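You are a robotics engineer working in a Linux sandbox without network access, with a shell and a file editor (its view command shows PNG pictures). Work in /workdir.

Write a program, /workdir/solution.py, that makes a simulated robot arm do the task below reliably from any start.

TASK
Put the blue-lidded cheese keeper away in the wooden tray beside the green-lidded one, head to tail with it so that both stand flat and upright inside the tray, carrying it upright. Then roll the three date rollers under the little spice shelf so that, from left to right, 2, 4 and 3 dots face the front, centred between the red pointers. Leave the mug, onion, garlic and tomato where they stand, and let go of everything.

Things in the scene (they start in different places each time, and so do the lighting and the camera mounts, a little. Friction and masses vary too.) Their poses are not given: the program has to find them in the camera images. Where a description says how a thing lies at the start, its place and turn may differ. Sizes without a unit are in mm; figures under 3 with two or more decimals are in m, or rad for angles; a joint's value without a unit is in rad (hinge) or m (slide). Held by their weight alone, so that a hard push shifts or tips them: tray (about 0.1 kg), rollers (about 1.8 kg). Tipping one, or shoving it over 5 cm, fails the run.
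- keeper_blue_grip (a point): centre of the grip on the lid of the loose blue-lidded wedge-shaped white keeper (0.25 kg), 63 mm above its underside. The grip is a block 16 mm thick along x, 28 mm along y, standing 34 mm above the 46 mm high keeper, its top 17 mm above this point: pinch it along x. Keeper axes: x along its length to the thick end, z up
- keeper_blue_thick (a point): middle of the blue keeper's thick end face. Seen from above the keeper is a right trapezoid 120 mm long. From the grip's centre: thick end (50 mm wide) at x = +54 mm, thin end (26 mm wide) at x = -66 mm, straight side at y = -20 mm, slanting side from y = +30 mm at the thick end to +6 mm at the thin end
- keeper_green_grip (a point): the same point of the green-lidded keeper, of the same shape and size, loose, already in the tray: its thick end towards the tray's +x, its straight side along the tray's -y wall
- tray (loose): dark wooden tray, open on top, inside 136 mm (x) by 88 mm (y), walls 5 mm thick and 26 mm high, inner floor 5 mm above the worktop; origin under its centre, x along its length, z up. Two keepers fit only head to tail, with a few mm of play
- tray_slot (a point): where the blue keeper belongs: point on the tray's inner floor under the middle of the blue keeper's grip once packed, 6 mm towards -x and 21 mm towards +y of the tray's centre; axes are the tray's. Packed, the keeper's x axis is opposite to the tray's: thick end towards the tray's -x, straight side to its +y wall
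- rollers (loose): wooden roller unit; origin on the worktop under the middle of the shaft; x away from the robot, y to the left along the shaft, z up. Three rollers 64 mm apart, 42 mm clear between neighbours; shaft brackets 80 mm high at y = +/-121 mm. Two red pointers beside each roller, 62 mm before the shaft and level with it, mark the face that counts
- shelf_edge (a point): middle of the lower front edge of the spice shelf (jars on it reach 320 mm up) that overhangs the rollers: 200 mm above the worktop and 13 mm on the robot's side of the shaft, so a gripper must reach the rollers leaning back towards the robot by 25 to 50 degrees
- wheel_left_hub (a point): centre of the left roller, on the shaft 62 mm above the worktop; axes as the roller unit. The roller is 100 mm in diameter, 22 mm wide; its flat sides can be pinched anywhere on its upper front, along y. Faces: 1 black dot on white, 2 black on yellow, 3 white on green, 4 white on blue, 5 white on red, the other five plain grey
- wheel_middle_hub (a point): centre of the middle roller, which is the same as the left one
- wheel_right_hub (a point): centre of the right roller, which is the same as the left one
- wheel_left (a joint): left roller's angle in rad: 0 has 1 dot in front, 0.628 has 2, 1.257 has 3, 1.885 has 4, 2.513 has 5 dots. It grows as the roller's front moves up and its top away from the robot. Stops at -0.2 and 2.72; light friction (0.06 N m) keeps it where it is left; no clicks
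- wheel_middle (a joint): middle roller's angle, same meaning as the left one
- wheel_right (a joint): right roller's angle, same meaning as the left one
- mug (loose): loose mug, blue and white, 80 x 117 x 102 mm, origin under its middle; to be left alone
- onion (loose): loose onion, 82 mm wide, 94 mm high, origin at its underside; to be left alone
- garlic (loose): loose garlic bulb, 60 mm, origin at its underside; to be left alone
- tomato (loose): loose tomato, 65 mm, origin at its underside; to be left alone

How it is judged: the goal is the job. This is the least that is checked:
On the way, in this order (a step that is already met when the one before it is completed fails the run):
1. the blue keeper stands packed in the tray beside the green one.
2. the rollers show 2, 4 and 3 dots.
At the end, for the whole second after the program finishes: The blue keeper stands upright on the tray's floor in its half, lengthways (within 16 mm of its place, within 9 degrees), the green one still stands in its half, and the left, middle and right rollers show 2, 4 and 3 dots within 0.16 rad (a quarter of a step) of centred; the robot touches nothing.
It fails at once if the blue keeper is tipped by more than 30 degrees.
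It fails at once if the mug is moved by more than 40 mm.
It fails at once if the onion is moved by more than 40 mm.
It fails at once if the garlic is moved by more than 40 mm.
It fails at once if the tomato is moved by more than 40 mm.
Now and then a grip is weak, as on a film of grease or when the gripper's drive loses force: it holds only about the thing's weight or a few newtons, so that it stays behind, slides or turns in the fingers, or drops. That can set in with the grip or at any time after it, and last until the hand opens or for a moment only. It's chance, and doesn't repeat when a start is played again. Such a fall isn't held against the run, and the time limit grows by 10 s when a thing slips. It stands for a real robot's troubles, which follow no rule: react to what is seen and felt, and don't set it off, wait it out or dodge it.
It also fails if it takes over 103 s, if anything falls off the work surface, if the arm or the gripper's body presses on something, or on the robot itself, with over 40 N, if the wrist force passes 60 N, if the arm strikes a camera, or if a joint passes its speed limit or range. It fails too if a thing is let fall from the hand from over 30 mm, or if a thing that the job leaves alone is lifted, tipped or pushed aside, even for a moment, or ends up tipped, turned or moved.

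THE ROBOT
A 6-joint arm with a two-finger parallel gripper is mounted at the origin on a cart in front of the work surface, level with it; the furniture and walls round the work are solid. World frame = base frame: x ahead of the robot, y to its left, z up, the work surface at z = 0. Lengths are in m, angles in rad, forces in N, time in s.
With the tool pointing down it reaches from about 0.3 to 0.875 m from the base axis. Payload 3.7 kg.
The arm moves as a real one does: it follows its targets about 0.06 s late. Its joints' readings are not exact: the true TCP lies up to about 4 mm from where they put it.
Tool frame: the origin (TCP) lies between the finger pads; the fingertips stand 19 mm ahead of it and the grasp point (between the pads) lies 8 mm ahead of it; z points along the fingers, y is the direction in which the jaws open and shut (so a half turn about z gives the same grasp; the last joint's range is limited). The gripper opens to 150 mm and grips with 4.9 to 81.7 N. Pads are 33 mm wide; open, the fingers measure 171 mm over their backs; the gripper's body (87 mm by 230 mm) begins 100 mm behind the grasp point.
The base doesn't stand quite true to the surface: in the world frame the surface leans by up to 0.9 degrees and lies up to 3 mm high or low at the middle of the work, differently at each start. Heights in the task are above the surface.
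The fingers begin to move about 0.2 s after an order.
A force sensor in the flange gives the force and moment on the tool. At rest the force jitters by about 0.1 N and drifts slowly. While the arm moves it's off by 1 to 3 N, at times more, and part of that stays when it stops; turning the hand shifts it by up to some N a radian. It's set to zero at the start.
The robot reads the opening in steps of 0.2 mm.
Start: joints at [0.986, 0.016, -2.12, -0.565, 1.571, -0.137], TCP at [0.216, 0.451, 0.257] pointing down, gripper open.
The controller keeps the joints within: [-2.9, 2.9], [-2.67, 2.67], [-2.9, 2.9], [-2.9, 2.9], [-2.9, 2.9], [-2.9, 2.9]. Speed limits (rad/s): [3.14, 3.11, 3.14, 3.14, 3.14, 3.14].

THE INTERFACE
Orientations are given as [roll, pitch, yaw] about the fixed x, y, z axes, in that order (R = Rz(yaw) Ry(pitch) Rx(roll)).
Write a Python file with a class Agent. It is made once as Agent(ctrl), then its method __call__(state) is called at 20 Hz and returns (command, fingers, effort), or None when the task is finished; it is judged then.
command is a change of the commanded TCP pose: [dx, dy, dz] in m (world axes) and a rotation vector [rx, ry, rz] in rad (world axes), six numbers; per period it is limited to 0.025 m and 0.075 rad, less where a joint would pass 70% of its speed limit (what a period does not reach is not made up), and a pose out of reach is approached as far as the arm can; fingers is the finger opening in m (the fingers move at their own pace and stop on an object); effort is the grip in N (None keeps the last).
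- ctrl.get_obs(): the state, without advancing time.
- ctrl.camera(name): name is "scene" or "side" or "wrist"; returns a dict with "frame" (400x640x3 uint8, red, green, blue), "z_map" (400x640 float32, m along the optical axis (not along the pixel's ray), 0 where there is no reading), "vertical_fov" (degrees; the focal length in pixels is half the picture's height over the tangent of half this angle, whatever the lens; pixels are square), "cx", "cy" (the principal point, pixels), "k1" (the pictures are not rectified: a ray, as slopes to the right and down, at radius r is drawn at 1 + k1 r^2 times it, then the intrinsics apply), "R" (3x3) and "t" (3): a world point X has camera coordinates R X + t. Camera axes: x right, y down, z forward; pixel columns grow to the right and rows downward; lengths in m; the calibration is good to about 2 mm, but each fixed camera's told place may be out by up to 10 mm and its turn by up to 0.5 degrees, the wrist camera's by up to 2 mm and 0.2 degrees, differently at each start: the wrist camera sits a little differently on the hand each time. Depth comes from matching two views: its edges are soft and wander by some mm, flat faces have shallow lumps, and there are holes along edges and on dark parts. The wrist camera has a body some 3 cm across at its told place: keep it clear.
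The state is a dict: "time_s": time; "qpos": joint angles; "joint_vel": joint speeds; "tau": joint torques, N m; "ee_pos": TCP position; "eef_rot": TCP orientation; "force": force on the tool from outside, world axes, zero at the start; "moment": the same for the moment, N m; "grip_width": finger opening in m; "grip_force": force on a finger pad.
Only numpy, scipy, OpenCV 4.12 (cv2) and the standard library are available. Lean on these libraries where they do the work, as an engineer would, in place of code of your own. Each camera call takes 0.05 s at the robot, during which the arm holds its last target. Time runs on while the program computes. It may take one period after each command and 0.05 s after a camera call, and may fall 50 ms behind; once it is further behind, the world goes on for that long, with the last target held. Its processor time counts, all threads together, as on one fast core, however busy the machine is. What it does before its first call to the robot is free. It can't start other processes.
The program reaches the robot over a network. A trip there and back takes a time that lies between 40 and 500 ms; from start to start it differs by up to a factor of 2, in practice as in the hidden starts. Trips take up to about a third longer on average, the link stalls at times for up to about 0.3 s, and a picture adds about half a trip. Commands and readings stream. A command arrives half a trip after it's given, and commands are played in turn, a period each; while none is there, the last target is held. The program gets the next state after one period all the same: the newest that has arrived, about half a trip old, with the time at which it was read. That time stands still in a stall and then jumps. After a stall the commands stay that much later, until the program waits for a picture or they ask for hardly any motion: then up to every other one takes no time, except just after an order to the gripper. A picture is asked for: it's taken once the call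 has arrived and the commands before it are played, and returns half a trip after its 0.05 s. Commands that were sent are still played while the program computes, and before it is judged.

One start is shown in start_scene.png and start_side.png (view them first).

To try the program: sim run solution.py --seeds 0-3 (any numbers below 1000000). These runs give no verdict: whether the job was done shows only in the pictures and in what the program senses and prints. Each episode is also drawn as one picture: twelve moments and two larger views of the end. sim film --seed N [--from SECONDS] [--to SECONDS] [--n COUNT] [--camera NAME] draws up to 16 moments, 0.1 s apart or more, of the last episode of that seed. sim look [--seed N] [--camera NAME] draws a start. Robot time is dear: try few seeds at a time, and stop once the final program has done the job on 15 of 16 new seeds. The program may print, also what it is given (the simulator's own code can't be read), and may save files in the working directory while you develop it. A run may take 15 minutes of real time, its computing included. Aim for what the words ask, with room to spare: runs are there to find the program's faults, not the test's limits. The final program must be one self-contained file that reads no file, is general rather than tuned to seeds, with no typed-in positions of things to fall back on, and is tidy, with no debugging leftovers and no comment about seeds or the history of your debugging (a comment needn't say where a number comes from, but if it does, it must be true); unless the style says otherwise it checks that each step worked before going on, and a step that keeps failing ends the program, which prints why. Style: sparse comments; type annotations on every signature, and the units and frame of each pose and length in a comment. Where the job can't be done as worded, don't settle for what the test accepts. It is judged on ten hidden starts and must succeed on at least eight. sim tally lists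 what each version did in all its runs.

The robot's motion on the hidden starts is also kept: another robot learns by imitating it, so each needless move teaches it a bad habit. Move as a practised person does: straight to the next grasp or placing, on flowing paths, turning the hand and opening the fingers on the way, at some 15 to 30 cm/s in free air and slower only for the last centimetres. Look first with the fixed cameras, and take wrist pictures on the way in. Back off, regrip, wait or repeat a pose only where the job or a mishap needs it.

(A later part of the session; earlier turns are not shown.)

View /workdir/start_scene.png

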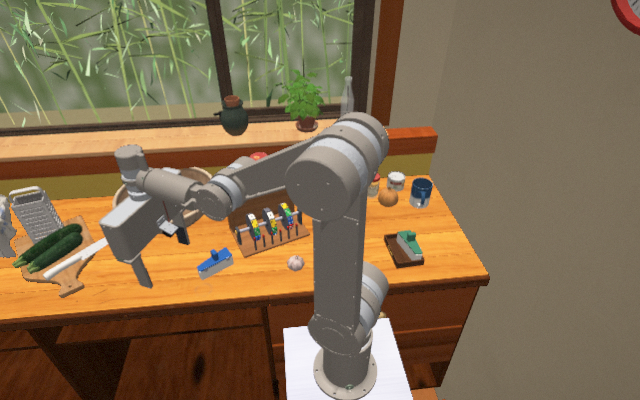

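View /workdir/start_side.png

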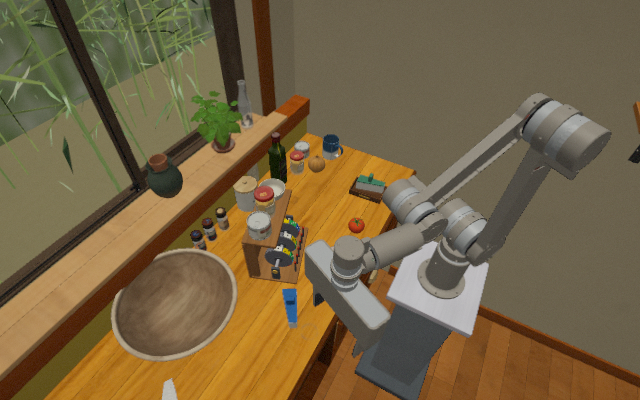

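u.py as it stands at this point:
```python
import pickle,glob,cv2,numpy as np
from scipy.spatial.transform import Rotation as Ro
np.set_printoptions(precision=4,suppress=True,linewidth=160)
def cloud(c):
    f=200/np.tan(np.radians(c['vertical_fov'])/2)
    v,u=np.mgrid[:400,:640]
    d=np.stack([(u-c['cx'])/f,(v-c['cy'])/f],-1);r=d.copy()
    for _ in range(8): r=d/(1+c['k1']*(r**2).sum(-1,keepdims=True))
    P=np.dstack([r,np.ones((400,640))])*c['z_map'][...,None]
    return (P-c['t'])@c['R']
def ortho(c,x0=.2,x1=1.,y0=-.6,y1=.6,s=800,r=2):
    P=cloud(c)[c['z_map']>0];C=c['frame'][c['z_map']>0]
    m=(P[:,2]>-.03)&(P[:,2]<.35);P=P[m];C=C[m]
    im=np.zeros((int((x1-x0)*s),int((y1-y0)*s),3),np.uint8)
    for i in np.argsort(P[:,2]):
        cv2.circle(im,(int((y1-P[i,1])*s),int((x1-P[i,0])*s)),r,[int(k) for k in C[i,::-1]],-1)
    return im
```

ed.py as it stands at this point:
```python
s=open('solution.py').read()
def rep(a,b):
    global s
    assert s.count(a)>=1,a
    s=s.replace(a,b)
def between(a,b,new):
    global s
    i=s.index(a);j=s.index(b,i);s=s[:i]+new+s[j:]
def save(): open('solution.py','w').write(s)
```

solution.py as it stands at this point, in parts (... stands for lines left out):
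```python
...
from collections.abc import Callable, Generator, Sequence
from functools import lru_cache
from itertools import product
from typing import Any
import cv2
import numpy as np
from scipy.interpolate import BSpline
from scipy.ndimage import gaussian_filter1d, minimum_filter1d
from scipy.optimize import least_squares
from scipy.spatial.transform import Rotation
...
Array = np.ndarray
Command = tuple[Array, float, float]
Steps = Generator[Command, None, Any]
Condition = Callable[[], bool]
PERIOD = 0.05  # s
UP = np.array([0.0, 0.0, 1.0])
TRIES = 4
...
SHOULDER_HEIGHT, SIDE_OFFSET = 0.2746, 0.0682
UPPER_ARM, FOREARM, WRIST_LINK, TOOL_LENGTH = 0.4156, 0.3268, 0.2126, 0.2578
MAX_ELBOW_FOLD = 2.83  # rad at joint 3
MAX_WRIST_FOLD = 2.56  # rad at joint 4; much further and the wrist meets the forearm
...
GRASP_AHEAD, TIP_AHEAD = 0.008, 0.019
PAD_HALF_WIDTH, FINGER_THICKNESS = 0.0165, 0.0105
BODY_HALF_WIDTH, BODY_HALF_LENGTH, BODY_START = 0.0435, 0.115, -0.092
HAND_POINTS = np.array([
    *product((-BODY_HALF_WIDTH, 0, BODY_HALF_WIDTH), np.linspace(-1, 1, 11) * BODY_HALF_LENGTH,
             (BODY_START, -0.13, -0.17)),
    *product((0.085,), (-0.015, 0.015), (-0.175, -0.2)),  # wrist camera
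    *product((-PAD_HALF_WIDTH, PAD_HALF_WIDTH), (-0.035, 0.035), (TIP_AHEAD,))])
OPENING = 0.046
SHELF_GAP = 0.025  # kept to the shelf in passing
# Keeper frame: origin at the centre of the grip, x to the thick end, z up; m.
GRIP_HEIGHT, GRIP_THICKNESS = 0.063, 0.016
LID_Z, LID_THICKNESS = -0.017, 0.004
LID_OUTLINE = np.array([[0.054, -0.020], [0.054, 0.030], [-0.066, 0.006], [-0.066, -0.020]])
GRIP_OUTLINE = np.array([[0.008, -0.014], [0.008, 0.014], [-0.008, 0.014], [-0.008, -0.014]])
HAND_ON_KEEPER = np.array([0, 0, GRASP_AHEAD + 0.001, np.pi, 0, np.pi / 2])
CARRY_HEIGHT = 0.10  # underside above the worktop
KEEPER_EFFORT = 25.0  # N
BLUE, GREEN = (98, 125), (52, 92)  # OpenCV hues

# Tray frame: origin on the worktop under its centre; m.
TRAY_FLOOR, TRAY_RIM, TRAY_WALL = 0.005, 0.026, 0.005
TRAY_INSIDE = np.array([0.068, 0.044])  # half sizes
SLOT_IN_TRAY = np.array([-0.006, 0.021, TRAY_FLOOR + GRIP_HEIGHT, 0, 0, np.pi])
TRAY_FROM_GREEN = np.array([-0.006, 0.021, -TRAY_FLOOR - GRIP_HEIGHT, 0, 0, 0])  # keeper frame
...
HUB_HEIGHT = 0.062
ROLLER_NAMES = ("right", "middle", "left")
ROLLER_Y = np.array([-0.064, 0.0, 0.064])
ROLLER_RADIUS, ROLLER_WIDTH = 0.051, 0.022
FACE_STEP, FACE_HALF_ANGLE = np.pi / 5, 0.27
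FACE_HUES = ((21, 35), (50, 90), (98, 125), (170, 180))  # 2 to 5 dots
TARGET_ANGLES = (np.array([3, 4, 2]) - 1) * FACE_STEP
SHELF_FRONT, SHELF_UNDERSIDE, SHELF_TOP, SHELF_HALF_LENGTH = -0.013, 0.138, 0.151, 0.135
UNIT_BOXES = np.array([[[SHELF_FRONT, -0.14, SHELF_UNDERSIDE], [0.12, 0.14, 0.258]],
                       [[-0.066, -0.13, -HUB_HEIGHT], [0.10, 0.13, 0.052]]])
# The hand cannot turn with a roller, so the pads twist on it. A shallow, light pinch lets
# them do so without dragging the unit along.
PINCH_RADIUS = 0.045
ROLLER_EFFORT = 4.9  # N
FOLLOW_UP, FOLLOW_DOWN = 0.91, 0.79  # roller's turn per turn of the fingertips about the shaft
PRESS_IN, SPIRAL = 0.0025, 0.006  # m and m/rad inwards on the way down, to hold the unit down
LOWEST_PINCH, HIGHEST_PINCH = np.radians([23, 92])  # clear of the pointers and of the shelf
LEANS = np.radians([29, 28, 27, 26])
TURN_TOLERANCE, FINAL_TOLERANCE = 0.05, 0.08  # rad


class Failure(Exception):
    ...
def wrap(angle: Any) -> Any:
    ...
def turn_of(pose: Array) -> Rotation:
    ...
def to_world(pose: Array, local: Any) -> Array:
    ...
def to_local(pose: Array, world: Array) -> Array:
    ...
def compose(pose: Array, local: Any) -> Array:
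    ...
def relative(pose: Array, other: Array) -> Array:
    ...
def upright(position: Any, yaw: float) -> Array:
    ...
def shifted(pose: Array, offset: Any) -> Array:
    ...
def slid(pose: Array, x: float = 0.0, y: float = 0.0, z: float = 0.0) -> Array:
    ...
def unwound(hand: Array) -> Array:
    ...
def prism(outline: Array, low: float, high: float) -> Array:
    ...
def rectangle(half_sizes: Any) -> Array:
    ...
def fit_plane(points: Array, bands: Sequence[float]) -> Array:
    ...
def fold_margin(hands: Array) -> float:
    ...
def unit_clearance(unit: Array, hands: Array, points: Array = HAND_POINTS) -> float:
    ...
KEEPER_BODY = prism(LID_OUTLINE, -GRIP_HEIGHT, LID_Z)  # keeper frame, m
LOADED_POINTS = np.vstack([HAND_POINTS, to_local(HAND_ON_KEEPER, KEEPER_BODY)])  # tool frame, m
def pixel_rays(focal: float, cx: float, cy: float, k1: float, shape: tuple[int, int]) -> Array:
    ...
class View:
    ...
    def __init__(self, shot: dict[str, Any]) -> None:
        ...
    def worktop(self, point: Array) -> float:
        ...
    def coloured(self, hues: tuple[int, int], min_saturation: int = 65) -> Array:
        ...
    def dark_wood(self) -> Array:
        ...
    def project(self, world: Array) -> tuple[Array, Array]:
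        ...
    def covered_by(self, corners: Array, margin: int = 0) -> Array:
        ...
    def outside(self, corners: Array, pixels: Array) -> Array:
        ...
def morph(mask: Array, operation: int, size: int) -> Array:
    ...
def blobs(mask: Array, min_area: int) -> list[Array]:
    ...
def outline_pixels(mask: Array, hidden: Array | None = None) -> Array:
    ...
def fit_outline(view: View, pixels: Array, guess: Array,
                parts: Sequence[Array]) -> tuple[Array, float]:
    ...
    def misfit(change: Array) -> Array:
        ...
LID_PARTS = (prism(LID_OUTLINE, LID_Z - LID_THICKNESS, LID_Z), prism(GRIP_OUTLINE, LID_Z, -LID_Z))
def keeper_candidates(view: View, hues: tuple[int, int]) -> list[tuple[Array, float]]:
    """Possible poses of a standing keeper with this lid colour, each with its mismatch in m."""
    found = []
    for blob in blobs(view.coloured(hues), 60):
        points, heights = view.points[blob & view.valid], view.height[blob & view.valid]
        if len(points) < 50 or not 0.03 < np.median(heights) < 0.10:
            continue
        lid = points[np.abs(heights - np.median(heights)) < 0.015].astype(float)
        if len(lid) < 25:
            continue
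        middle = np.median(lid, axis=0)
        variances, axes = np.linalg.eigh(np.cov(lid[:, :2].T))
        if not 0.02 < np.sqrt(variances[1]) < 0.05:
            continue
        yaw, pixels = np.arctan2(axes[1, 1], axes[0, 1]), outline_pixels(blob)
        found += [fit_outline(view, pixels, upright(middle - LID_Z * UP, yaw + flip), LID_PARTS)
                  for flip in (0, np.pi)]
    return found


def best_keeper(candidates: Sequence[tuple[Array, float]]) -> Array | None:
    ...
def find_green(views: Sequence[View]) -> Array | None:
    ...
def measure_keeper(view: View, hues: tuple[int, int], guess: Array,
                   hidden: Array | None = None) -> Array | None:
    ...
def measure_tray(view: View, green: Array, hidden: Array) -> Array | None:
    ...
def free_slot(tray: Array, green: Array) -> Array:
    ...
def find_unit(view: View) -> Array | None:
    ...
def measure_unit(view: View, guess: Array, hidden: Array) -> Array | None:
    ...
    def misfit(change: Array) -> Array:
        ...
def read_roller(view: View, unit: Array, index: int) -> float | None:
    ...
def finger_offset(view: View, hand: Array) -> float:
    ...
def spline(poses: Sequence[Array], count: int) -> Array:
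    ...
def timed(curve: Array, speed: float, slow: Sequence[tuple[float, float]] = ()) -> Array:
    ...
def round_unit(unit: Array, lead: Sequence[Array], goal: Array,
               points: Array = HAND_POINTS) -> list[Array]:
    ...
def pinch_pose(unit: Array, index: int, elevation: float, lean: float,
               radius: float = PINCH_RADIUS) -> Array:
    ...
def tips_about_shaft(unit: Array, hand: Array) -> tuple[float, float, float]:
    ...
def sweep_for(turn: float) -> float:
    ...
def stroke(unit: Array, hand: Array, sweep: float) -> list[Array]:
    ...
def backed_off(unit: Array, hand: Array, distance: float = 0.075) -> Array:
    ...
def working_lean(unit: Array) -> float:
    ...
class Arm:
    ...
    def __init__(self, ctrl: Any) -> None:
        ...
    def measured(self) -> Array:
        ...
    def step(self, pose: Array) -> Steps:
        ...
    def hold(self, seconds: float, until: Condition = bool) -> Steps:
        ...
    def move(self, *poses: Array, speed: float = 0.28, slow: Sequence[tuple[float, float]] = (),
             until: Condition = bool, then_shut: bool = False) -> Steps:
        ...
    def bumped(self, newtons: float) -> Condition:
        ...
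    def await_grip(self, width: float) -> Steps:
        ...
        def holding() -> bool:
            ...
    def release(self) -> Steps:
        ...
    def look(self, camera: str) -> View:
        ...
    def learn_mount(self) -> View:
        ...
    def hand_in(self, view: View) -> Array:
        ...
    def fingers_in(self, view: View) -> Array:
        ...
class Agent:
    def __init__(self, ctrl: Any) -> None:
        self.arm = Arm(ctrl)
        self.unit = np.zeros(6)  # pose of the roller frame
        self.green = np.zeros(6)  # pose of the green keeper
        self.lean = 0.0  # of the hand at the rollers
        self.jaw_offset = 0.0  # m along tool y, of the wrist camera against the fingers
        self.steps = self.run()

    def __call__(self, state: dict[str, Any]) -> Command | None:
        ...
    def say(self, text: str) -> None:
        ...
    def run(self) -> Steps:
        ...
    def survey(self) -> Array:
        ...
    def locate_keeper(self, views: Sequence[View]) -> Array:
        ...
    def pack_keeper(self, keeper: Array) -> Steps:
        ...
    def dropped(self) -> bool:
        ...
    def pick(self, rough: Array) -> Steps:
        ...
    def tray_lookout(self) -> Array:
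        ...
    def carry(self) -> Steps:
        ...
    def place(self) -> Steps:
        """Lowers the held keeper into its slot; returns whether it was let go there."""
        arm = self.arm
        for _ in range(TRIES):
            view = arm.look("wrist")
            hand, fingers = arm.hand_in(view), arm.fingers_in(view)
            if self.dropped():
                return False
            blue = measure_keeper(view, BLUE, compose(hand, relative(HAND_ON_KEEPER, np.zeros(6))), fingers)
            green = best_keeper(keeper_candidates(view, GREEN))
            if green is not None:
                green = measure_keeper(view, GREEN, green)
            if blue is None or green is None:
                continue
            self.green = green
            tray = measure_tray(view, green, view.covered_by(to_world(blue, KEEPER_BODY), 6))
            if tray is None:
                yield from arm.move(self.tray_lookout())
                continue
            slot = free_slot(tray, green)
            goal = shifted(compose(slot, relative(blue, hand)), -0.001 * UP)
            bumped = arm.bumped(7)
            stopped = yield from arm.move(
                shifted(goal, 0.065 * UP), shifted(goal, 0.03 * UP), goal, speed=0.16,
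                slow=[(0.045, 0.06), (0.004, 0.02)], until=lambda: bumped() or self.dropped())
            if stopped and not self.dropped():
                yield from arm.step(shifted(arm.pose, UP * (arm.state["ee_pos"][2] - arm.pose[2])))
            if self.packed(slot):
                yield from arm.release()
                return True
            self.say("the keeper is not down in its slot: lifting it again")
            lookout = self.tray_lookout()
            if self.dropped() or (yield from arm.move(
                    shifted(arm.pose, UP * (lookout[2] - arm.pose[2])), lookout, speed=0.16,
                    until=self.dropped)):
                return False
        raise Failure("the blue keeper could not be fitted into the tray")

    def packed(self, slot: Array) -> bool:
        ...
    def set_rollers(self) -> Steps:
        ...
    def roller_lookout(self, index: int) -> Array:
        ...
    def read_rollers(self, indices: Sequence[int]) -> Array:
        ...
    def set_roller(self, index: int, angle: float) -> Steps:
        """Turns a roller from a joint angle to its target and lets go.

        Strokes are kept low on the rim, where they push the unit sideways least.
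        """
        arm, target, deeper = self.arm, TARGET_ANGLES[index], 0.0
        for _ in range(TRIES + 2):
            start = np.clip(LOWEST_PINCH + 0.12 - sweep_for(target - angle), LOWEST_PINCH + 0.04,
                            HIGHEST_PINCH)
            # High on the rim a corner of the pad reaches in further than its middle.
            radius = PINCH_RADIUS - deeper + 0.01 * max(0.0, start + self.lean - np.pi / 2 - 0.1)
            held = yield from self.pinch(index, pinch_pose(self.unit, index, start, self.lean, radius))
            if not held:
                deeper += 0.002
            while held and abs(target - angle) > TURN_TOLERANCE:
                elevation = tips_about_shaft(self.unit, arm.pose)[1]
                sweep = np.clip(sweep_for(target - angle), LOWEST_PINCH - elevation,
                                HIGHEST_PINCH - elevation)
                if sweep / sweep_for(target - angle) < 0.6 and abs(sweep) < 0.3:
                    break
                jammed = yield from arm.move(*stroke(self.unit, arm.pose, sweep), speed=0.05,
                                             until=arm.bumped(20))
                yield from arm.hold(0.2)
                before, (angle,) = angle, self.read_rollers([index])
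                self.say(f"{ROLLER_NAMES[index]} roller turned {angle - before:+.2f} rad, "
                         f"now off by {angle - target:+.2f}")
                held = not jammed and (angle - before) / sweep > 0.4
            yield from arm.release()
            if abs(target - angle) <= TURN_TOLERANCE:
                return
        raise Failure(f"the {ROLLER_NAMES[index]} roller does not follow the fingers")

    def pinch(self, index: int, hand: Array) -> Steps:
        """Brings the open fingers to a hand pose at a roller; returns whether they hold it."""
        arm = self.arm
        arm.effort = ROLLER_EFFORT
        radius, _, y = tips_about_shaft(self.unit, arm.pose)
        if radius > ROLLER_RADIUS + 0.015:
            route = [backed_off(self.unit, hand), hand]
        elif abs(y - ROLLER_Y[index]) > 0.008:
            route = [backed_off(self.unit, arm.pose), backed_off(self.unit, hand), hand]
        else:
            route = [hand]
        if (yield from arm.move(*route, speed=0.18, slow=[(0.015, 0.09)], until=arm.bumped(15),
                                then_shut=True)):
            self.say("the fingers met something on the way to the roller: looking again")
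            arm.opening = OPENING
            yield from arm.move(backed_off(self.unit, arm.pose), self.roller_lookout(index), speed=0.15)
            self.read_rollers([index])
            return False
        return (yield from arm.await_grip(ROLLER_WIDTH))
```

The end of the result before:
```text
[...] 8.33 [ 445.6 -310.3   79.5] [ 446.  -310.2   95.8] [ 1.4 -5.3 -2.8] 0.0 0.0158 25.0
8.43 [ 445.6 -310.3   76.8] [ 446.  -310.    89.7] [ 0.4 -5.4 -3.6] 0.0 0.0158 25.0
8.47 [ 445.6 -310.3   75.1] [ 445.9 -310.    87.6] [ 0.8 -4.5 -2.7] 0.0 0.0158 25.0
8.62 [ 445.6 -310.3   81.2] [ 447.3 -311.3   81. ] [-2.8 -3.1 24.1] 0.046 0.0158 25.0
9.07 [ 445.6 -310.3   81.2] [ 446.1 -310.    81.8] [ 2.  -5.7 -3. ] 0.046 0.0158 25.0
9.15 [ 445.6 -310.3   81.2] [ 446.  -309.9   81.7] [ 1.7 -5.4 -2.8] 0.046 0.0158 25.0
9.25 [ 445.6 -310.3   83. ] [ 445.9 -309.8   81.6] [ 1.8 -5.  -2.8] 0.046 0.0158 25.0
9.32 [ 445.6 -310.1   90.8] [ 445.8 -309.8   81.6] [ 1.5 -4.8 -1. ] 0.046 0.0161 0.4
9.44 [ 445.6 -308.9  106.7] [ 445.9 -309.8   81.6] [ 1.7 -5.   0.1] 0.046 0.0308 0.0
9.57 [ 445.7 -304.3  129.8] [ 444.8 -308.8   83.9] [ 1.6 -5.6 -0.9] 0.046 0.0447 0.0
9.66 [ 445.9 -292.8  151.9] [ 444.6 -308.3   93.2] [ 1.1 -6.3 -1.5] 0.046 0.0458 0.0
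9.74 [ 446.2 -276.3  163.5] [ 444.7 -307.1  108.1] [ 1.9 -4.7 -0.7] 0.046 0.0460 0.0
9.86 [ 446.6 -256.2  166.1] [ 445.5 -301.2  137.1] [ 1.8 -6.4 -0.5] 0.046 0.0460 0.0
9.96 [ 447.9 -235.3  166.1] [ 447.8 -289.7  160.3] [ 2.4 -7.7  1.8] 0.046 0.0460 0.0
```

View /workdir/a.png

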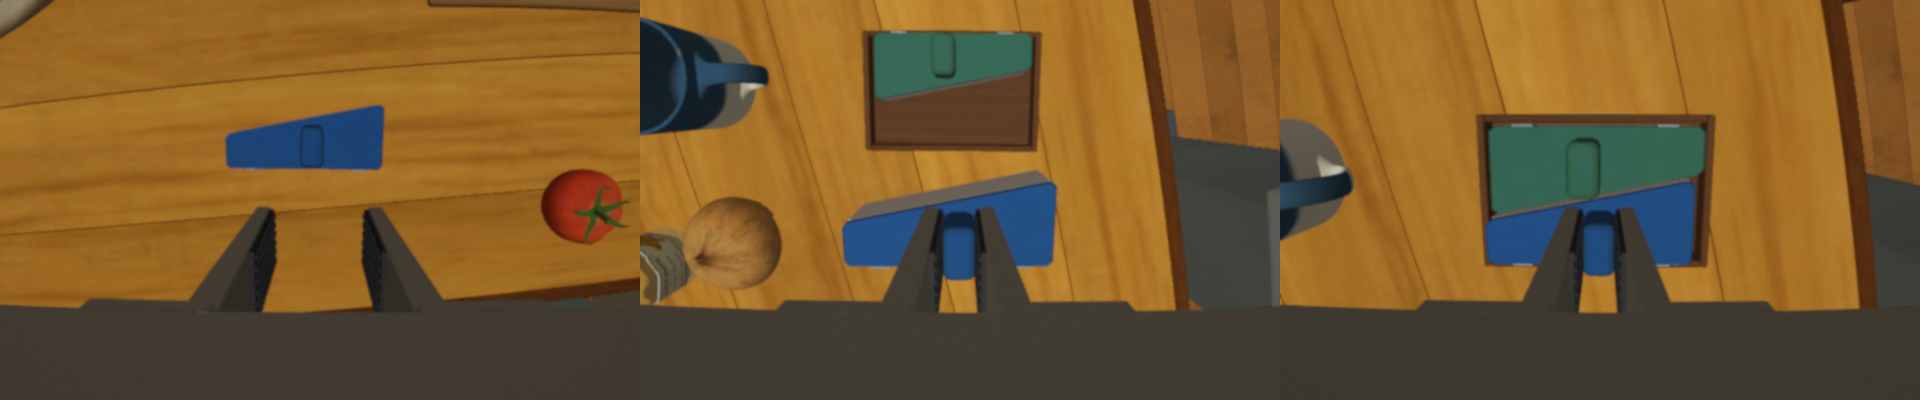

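```bash
cd /workdir; cat > t3.py <<'E'
from u import *
from solution import *
import os
class C:
    def __init__(s,st):s.st=st
    def get_obs(s):return s.st
for f in sorted(glob.glob('d/r_*.pkl'),key=os.path.getmtime)[-18:]:
    log,shots,txt=pickle.load(open(f,'rb'))
    a=Arm(C(shots[2][2]));v=View(shots[2][1]);a.mount=relative(v.pose,a.measured())
    out=[]
    for k in(4,5):
        v=View(shots[k][1]);a.state=shots[k][2];h=a.hand_in(v)
        b=measure_keeper(v,BLUE,compose(h,relative(HAND_ON_KEEPER,np.zeros(6))),a.fingers_in(v));out.append((relative(b,h)*1e3)[[0,1,2,3,4]].round(1))
    W=[log[i+3][0]['grip_width']*1e3 for i in range(1,len(log)-3) if log[i][0]['grip_force']>1 and log[i-1][0]['grip_force']<=1]
    v=View(shots[3][1]);P=to_local(a.hand_in(v),v.points[v.valid&(v.depth<.2)]);m=(np.abs(P-[.0165,0,-.065])<[.006,.05,.012]).all(1)&(np.abs(P[:,1])>.0275)
    print(f[4:9],*out,np.round(W,1),'fx %.1f fy %.1f'%(np.median(P[m,0])*1e3,finger_offset(v,a.hand_in(v))*1e3))
E
python3 t3.py
```

```text
Traceback (most recent call last):
  File "/workdir/t3.py", line 13, in <module>
    b=measure_keeper(v,BLUE,compose(h,relative(HAND_ON_KEEPER,np.zeros(6))),a.fingers_in(v));out.append((relative(b,h)*1e3)[[0,1,2,3,4]].round(1))
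                                                                                                         ~~~~~~~~^^^^^
  File "/workdir/solution.py", line 118, in relative
    return np.r_[to_local(pose, other[:3]), (turn_of(pose).inv() * turn_of(other)).as_euler("xyz")]
                 ~~~~~~~~^^^^^^^^^^^^^^^^^
  File "/workdir/solution.py", line 107, in to_local
    return (world - pose[:3]) @ turn_of(pose).as_matrix()
                    ~~~~^^^^
TypeError: 'NoneType' object is not subscriptable
```

```bash
cd /workdir; sed -i 's/\[-18:\]/[-15:]/' t3.py; python3 t3.py
```

```text
45705 [   0.3    0.5    9.1 3141.6    0. ] [  -0.6    0.4    9.1 3141.6   -0. ] [15.8 21.9 21.9 21.9 21.9 21.9] fx 16.6 fy 0.6
47413 [  -0.2    0.8    9.  3141.6    0. ] [  -1.3    0.6    8.7 3141.6    0. ] [15.8 21.9 22.1 22.1 22.1 22.1] fx 18.0 fy 0.9
46585 [  -0.1    1.3   14.7 3141.6    0. ] [  -1.     1.1   14.6 3141.6   -0. ] [15.8 21.7 21.9 21.9 21.9] fx 16.5 fy 1.0
45366 [    0.3     0.4     9.1 -3141.6     0. ] [  -0.6    0.1    9.  3141.6    0. ] [15.8 21.9 21.9 21.9 21.9 21.9] fx 17.0 fy 0.6
44875 [   0.9    0.6    8.8 3141.6    0. ] [   0.1    0.6    9.  3141.6    0. ] [15.8 21.9 21.9 21.9 21.9] fx 16.5 fy -0.2
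46948 [  -0.5    0.9    9.2 3141.6    0. ] [  -1.3    0.4    9.  3141.6   -0. ] [15.8 21.9 21.9 21.9] fx 16.5 fy 1.2
47596 [   0.9    0.5    8.8 3141.6    0. ] [  -0.     0.3    8.8 3141.6    0. ] [15.8 21.9 21.9 21.9] fx 16.0 fy -0.2
46910 [  -0.5    0.6    9.4 3141.6    0. ] [  -1.2    0.5    9.4 3141.6    0. ] [15.8 21.9 21.9 21.9] fx 15.0 fy 1.0
45737 [   1.6    0.7   13.1 3141.6    0. ] [    0.6     0.6    12.9 -3141.6     0. ] [15.8 21.9 21.9 21.9 21.9] fx 15.4 fy -0.8
46810 [  -0.2    0.9    9.4 3141.6    0. ] [  -0.8    0.6    9.4 3141.6    0. ] [15.8 21.9 21.9 21.7] fx 15.6 fy 0.8
47248 [   -0.9     0.6     8.6 -3141.6     0. ] [  -1.9    0.3    8.3 3141.6    0. ] [15.8 21.9 21.9 21.9] fx 16.2 fy 1.5
47491 [   0.4    0.6    9.4 3141.6    0. ] [  -0.4    0.5    9.4 3141.6    0. ] [15.8 21.7 21.9 21.5] fx 16.9 fy 0.3
44660 [   0.6    0.5    8.7 3141.6    0. ] [   -0.4     0.8    12.9 -3141.6    -0. ] [16.1 21.5 21.9 21.7] fx 17.5 fy 0.1
45615 [   0.3    0.8    9.  3141.6    0. ] [   -0.1     0.7     9.  -3141.6     0. ] [15.8 21.7 21.9 21.7] fx 15.3 fy 0.1
47662 [    2.4     0.9     9.3 -3141.6     0. ] [   1.6    0.7    9.1 3141.6    0. ] [15.8 19.7 21.9 21.9 21.7] fx 16.8 fy -1.1
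```

```bash
cd /workdir; python3 - <<'E'
from ed import *
rep("KEEPER_EFFORT = 25.0  # N","KEEPER_EFFORT = 12.0  # N; light enough to give way if the keeper lands early")
rep("slow=[(0.045, 0.06), (0.004, 0.02)]","slow=[(0.045, 0.06), (0.01, 0.03)]")
rep("PINCH_RADIUS = 0.045","PINCH_RADIUS = 0.044")
rep("FOLLOW_UP, FOLLOW_DOWN = 0.91, 0.79","FOLLOW_UP, FOLLOW_DOWN = 0.89, 0.78")
rep("< np.median(heights) < 0.10","< np.median(heights) < 0.12")
rep("        arm, target, deeper = self.arm, TARGET_ANGLES[index], 0.0\n","        arm, target = self.arm, TARGET_ANGLES[index]\n")
rep("PINCH_RADIUS - deeper + 0.01 * max(0.0, start + self.lean - np.pi / 2 - 0.1)","self.pinch_radius + 0.01 * max(0.0, start + self.lean - np.pi / 2 - 0.2)")
rep("""            if not held:
                deeper += 0.002
""","")
rep("""                jammed = yield from arm.move(*stroke(self.unit, arm.pose, sweep), speed=0.05,
                                             until=arm.bumped(20))
""","""                bumped = arm.bumped(20)
                stopped = yield from arm.move(*stroke(self.unit, arm.pose, sweep), speed=0.05,
                                              until=lambda: bumped() or self.off_rim())
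""")
rep("""                held = not jammed and (angle - before) / sweep > 0.4
""","""                held = not stopped and (angle - before) / sweep > 0.4
            if self.off_rim():
                self.say("the pinch was too shallow: reaching further in")
                self.pinch_radius = max(self.pinch_radius - 0.002, PINCH_RADIUS - 0.006)
""")
rep("        return (yield from arm.await_grip(ROLLER_WIDTH))\n",'''        return (yield from arm.await_grip(ROLLER_WIDTH)) and not self.off_rim()

    def off_rim(self) -> bool:
        """Whether the fingers are shut further than a roller's flat sides allow."""
        return bool(self.arm.state["grip_width"] < ROLLER_WIDTH - 0.0012)
''')
rep("        self.jaw_offset = 0.0 ","        self.pinch_radius = PINCH_RADIUS  # m from the shaft\n        self.jaw_offset = 0.0 ")
save()
E
cat > t4.py <<'E'
from u import *
from solution import *
import os,sys
for f in sorted(glob.glob('d/r_*.pkl'),key=os.path.getmtime)[-int(sys.argv[1]):]:
    log,shots,txt=pickle.load(open(f,'rb'))
    vs=[View(s[1]) for s in shots[:5]]
    mm=lambda v,h:round(1e3*min([c[1] for c in keeper_candidates(v,h)],default=np.nan),1)
    g=find_green(vs[:2]);gf=best_keeper(keeper_candidates(vs[4],GREEN));u=find_unit(vs[0])
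    uf=[l[3] for l in log if not np.allclose(l[3],log[0][3])][0]
    k=best_keeper([c for v in vs[:3] for c in keeper_candidates(v,BLUE)]);kf=best_keeper(keeper_candidates(vs[3],BLUE))
    e=lambda a,b:(relative(a,b)[[0,1,2,5]]*1e3).round().astype(int)
    print(f[4:9],'green',[mm(v,GREEN) for v in (vs[0],vs[1],vs[4])],e(gf,g),'blue',[mm(v,BLUE) for v in vs[:4]],e(kf,k),'unit',e(uf,u),'gap %.0f'%(1e3*unit_clearance(uf,np.array([l[1] for l in log if l[0]['time_s']<11]))),kf[[0,1,5]].round(2),vs[3].wood_value)
E
python3 t4.py 17
```

```text
Traceback (most recent call last):
  File "/workdir/t4.py", line 12, in <module>
    print(f[4:9],'green',[mm(v,GREEN) for v in (vs[0],vs[1],vs[4])],e(gf,g),'blue',[mm(v,BLUE) for v in vs[:4]],e(kf,k),'unit',e(uf,u),'gap %.0f'%(1e3*unit_clearance(uf,np.array([l[1] for l in log if l[0]['time_s']<11]))),kf[[0,1,5]].round(2),vs[3].wood_value)
                                                                                                                ~^^^^^^
  File "/workdir/t4.py", line 11, in <lambda>
    e=lambda a,b:(relative(a,b)[[0,1,2,5]]*1e3).round().astype(int)
                  ~~~~~~~~^^^^^
  File "/workdir/solution.py", line 118, in relative
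    return np.r_[to_local(pose, other[:3]), (turn_of(pose).inv() * turn_of(other)).as_euler("xyz")]
                 ~~~~~~~~^^^^^^^^^^^^^^^^^
  File "/workdir/solution.py", line 107, in to_local
    return (world - pose[:3]) @ turn_of(pose).as_matrix()
                    ~~~~^^^^
TypeError: 'NoneType' object is not subscriptable
```

```bash
cd /workdir; python3 t4.py 15
```

```text
45705 green [1.6, 1.6, 0.4] [ 2  6 -2 -8] blue [1.0, 1.4, 0.8, 0.5] [ 1 -2 -1  6] unit [ 0 -7  3 19] gap 7 [ 0.53  0.36 -1.02] 162.0
47413 green [1.8, 1.6, 0.4] [ 0  6  1 21] blue [1.0, 1.3, 1.0, 0.5] [-1 -2  0 -3] unit [ -1  -2  -4 -12] gap 16 [ 0.43  0.39 -0.96] 171.0
46585 green [1.5, 29.5, 0.6] [ 1 10  2 12] blue [1.1, 1.7, 1.4, 0.8] [-6  5  0  8] unit [ 5  1  3 12] gap 0 [ 0.43  0.38 -1.08] 167.0
45366 green [3.6, 4.5, 0.6] [  1   0 -10  47] blue [1.8, 2.8, 2.5, 0.6] [ 3 -2 -8 17] unit [ 4 -7 -9 17] gap 12 [ 0.37  0.36 -1.73] 179.0
44875 green [3.7, 4.1, 0.5] [  5   6  -5 -34] blue [1.1, 1.6, 1.2, 0.6] [-8  0 -4  3] unit [ 1  2 -3 14] gap 16 [ 0.44  0.39 -1.18] 157.0
46948 green [3.4, 2.3, 1.2] [-1 10 -2  1] blue [1.1, 1.3, 0.8, 0.8] [ 1 -1 -1  3] unit [  7   3 -19  15] gap 1 [ 0.52  0.29 -1.1 ] 162.0
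47596 green [3.4, 4.1, 0.5] [  0 -12  -1  -3] blue [1.5, 2.8, 1.8, 0.7] [ 9 -7 -6 10] unit [  2 -15  -4  -4] gap 23 [ 0.49  0.42 -1.14] 157.0
46910 green [nan, 2.2, 0.6] [-4 -1 -6 21] blue [1.9, 1.5, 1.4, 0.7] [2 1 0 4] unit [15  0  1 19] gap 14 [ 0.44  0.43 -1.57] 152.0
45737 green [3.4, 4.3, 0.4] [ 2 13 -6 18] blue [4.4, 2.1, 1.1, 0.6] [ 4 -2 -1  7] unit [ 2  9 -4 11] gap 0 [ 0.51  0.29 -1.33] 148.0
46810 green [2.6, 5.6, 1.7] [10  0 -3 22] blue [1.4, 3.2, 4.8, 0.8] [-1  4 -5 11] unit [11 -2 -3 21] gap 17 [ 0.47  0.38 -1.68] 149.0
47248 green [1.6, 1.7, 0.5] [-3 -1 -2 14] blue [1.4, 1.4, nan, 0.6] [ -1  -2   0 -14] unit [-5 -9 -3 16] gap 18 [ 0.58  0.33 -1.07] 158.0
47491 green [1.8, 1.9, 0.4] [ 2 14  5 -2] blue [1.3, 1.4, 1.8, 0.6] [-7 -2  2 19] unit [1 6 2 8] gap 23 [ 0.48  0.28 -1.65] 149.0
44660 green [2.2, 1.9, 0.5] [ 0 15  3  6] blue [1.2, 1.8, 1.8, 0.6] [ 6 -7 -1 10] unit [ -3 -12   0  13] gap 23 [ 0.44  0.33 -1.68] 155.0
45615 green [2.0, 2.3, 0.7] [11 -7 -1 10] blue [1.0, 1.2, nan, 0.6] [ 7  5  0 20] unit [13 -8 -1 23] gap 0 [ 0.57  0.31 -0.99] 155.0
47662 green [2.1, 1.7, 0.7] [ -8  -2  -8 -18] blue [1.1, 1.6, 2.0, 0.8] [ -2  -5 -10   3] unit [ -1  -1 -10  -3] gap 14 [ 0.47  0.31 -1.75] 153.0
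```

```bash
cd /workdir; cat > t5.py <<'E'
from u import *
from solution import *
import os,sys
for f in sorted(glob.glob('d/r_*.pkl'),key=os.path.getmtime)[-int(sys.argv[1]):]:
    log,shots,txt=pickle.load(open(f,'rb'))
    i=next(i for i,l in enumerate(log) if not np.allclose(l[3],log[0][3]));uf=log[i][3]
    H=np.array([np.r_[l[0]['ee_pos'],l[0]['eef_rot']] for l in log[:i]])
    g=[unit_clearance(uf,h[None]) for h in H];j=np.argmin(g)
    P=to_local(uf,to_world(H[j],HAND_POINTS));d=np.linalg.norm(P-np.clip(P,*UNIT_BOXES[0]),axis=1);k=d.argmin()
    print(f[4:9],'%.0f'%(g[j]*1e3),'t %.1f of %.1f'%(log[j][0]['time_s'],log[i][0]['time_s']),'tool pt',HAND_POINTS[k],'at',P[k],'%.3f'%d[k])
ims=[]
for key in(46810,46910,46585,45366):
    log,shots,txt=pickle.load(open('d/r_%d.pkl'%key,'rb'));g=best_keeper(keeper_candidates(View(shots[4][1]),GREEN));r=[]
    for s in shots[:2]:
        v=View(s[1]);c=v.project(g[:3])[0].astype(int);sl=np.s_[c[1]-30:c[1]+30,c[0]-35:c[0]+35]
        r+=[s[1]['frame'][sl][...,::-1],np.dstack([v.coloured(GREEN)[sl]*255]*3).astype(np.uint8)]
    ims.append(np.hstack(r))
cv2.imwrite('a.png',cv2.resize(np.vstack(ims),None,fx=4,fy=4,interpolation=0))
E
python3 t5.py 15
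```

View /workdir/a.png

```text
45705 4 t 6.7 of 12.0 tool pt [-0.0435 -0.115  -0.092 ] at [-0.0157 -0.1428  0.201 ] 0.004
47413 28 t 6.1 of 10.8 tool pt [ 0.0435 -0.115  -0.092 ] at [-0.0376 -0.154   0.1994] 0.028
46585 0 t 5.9 of 11.3 tool pt [-0.0435 -0.115  -0.092 ] at [ 0.0009 -0.127   0.2052] 0.000
45366 15 t 11.1 of 11.2 tool pt [ 0.0435 -0.115  -0.092 ] at [-0.0791  0.0347  0.1876] 0.066
44875 19 t 10.8 of 10.9 tool pt [ 0.0165 -0.035   0.019 ] at [-0.0489 -0.0458  0.084 ] 0.065
46948 8 t 3.2 of 10.9 tool pt [ 0.     0.115 -0.17 ] at [-0.0146  0.1483  0.2491] 0.008
47596 24 t 4.7 of 11.4 tool pt [ 0.0435  0.115  -0.092 ] at [-0.0246  0.1615  0.2054] 0.024
46910 15 t 6.5 of 11.6 tool pt [ 0.0435 -0.115  -0.092 ] at [-0.0283 -0.1396  0.2008] 0.015
45737 17 t 9.6 of 10.3 tool pt [ 0.0435 -0.115  -0.092 ] at [-0.0289 -0.1473  0.2006] 0.017
46810 20 t 5.5 of 11.0 tool pt [ 0.0435 -0.115  -0.092 ] at [-0.0327  0.1378  0.2041] 0.020
47248 18 t 4.8 of 11.4 tool pt [ 0.0435  0.115  -0.13  ] at [-0.0242  0.1546  0.2319] 0.018
47491 24 t 10.2 of 10.9 tool pt [ 0.0435 -0.115  -0.092 ] at [-0.0365 -0.1358  0.2028] 0.024
44660 22 t 10.8 of 11.5 tool pt [ 0.0435 -0.115  -0.092 ] at [-0.0353 -0.1389  0.2017] 0.022
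45615 0 t 2.9 of 11.8 tool pt [-0.0435  0.115  -0.092 ] at [-0.0042  0.1395  0.1916] 0.000
47662 26 t 10.6 of 10.6 tool pt [ 0.0435 -0.115  -0.092 ] at [-0.0631  0.0104  0.1898] 0.050
```

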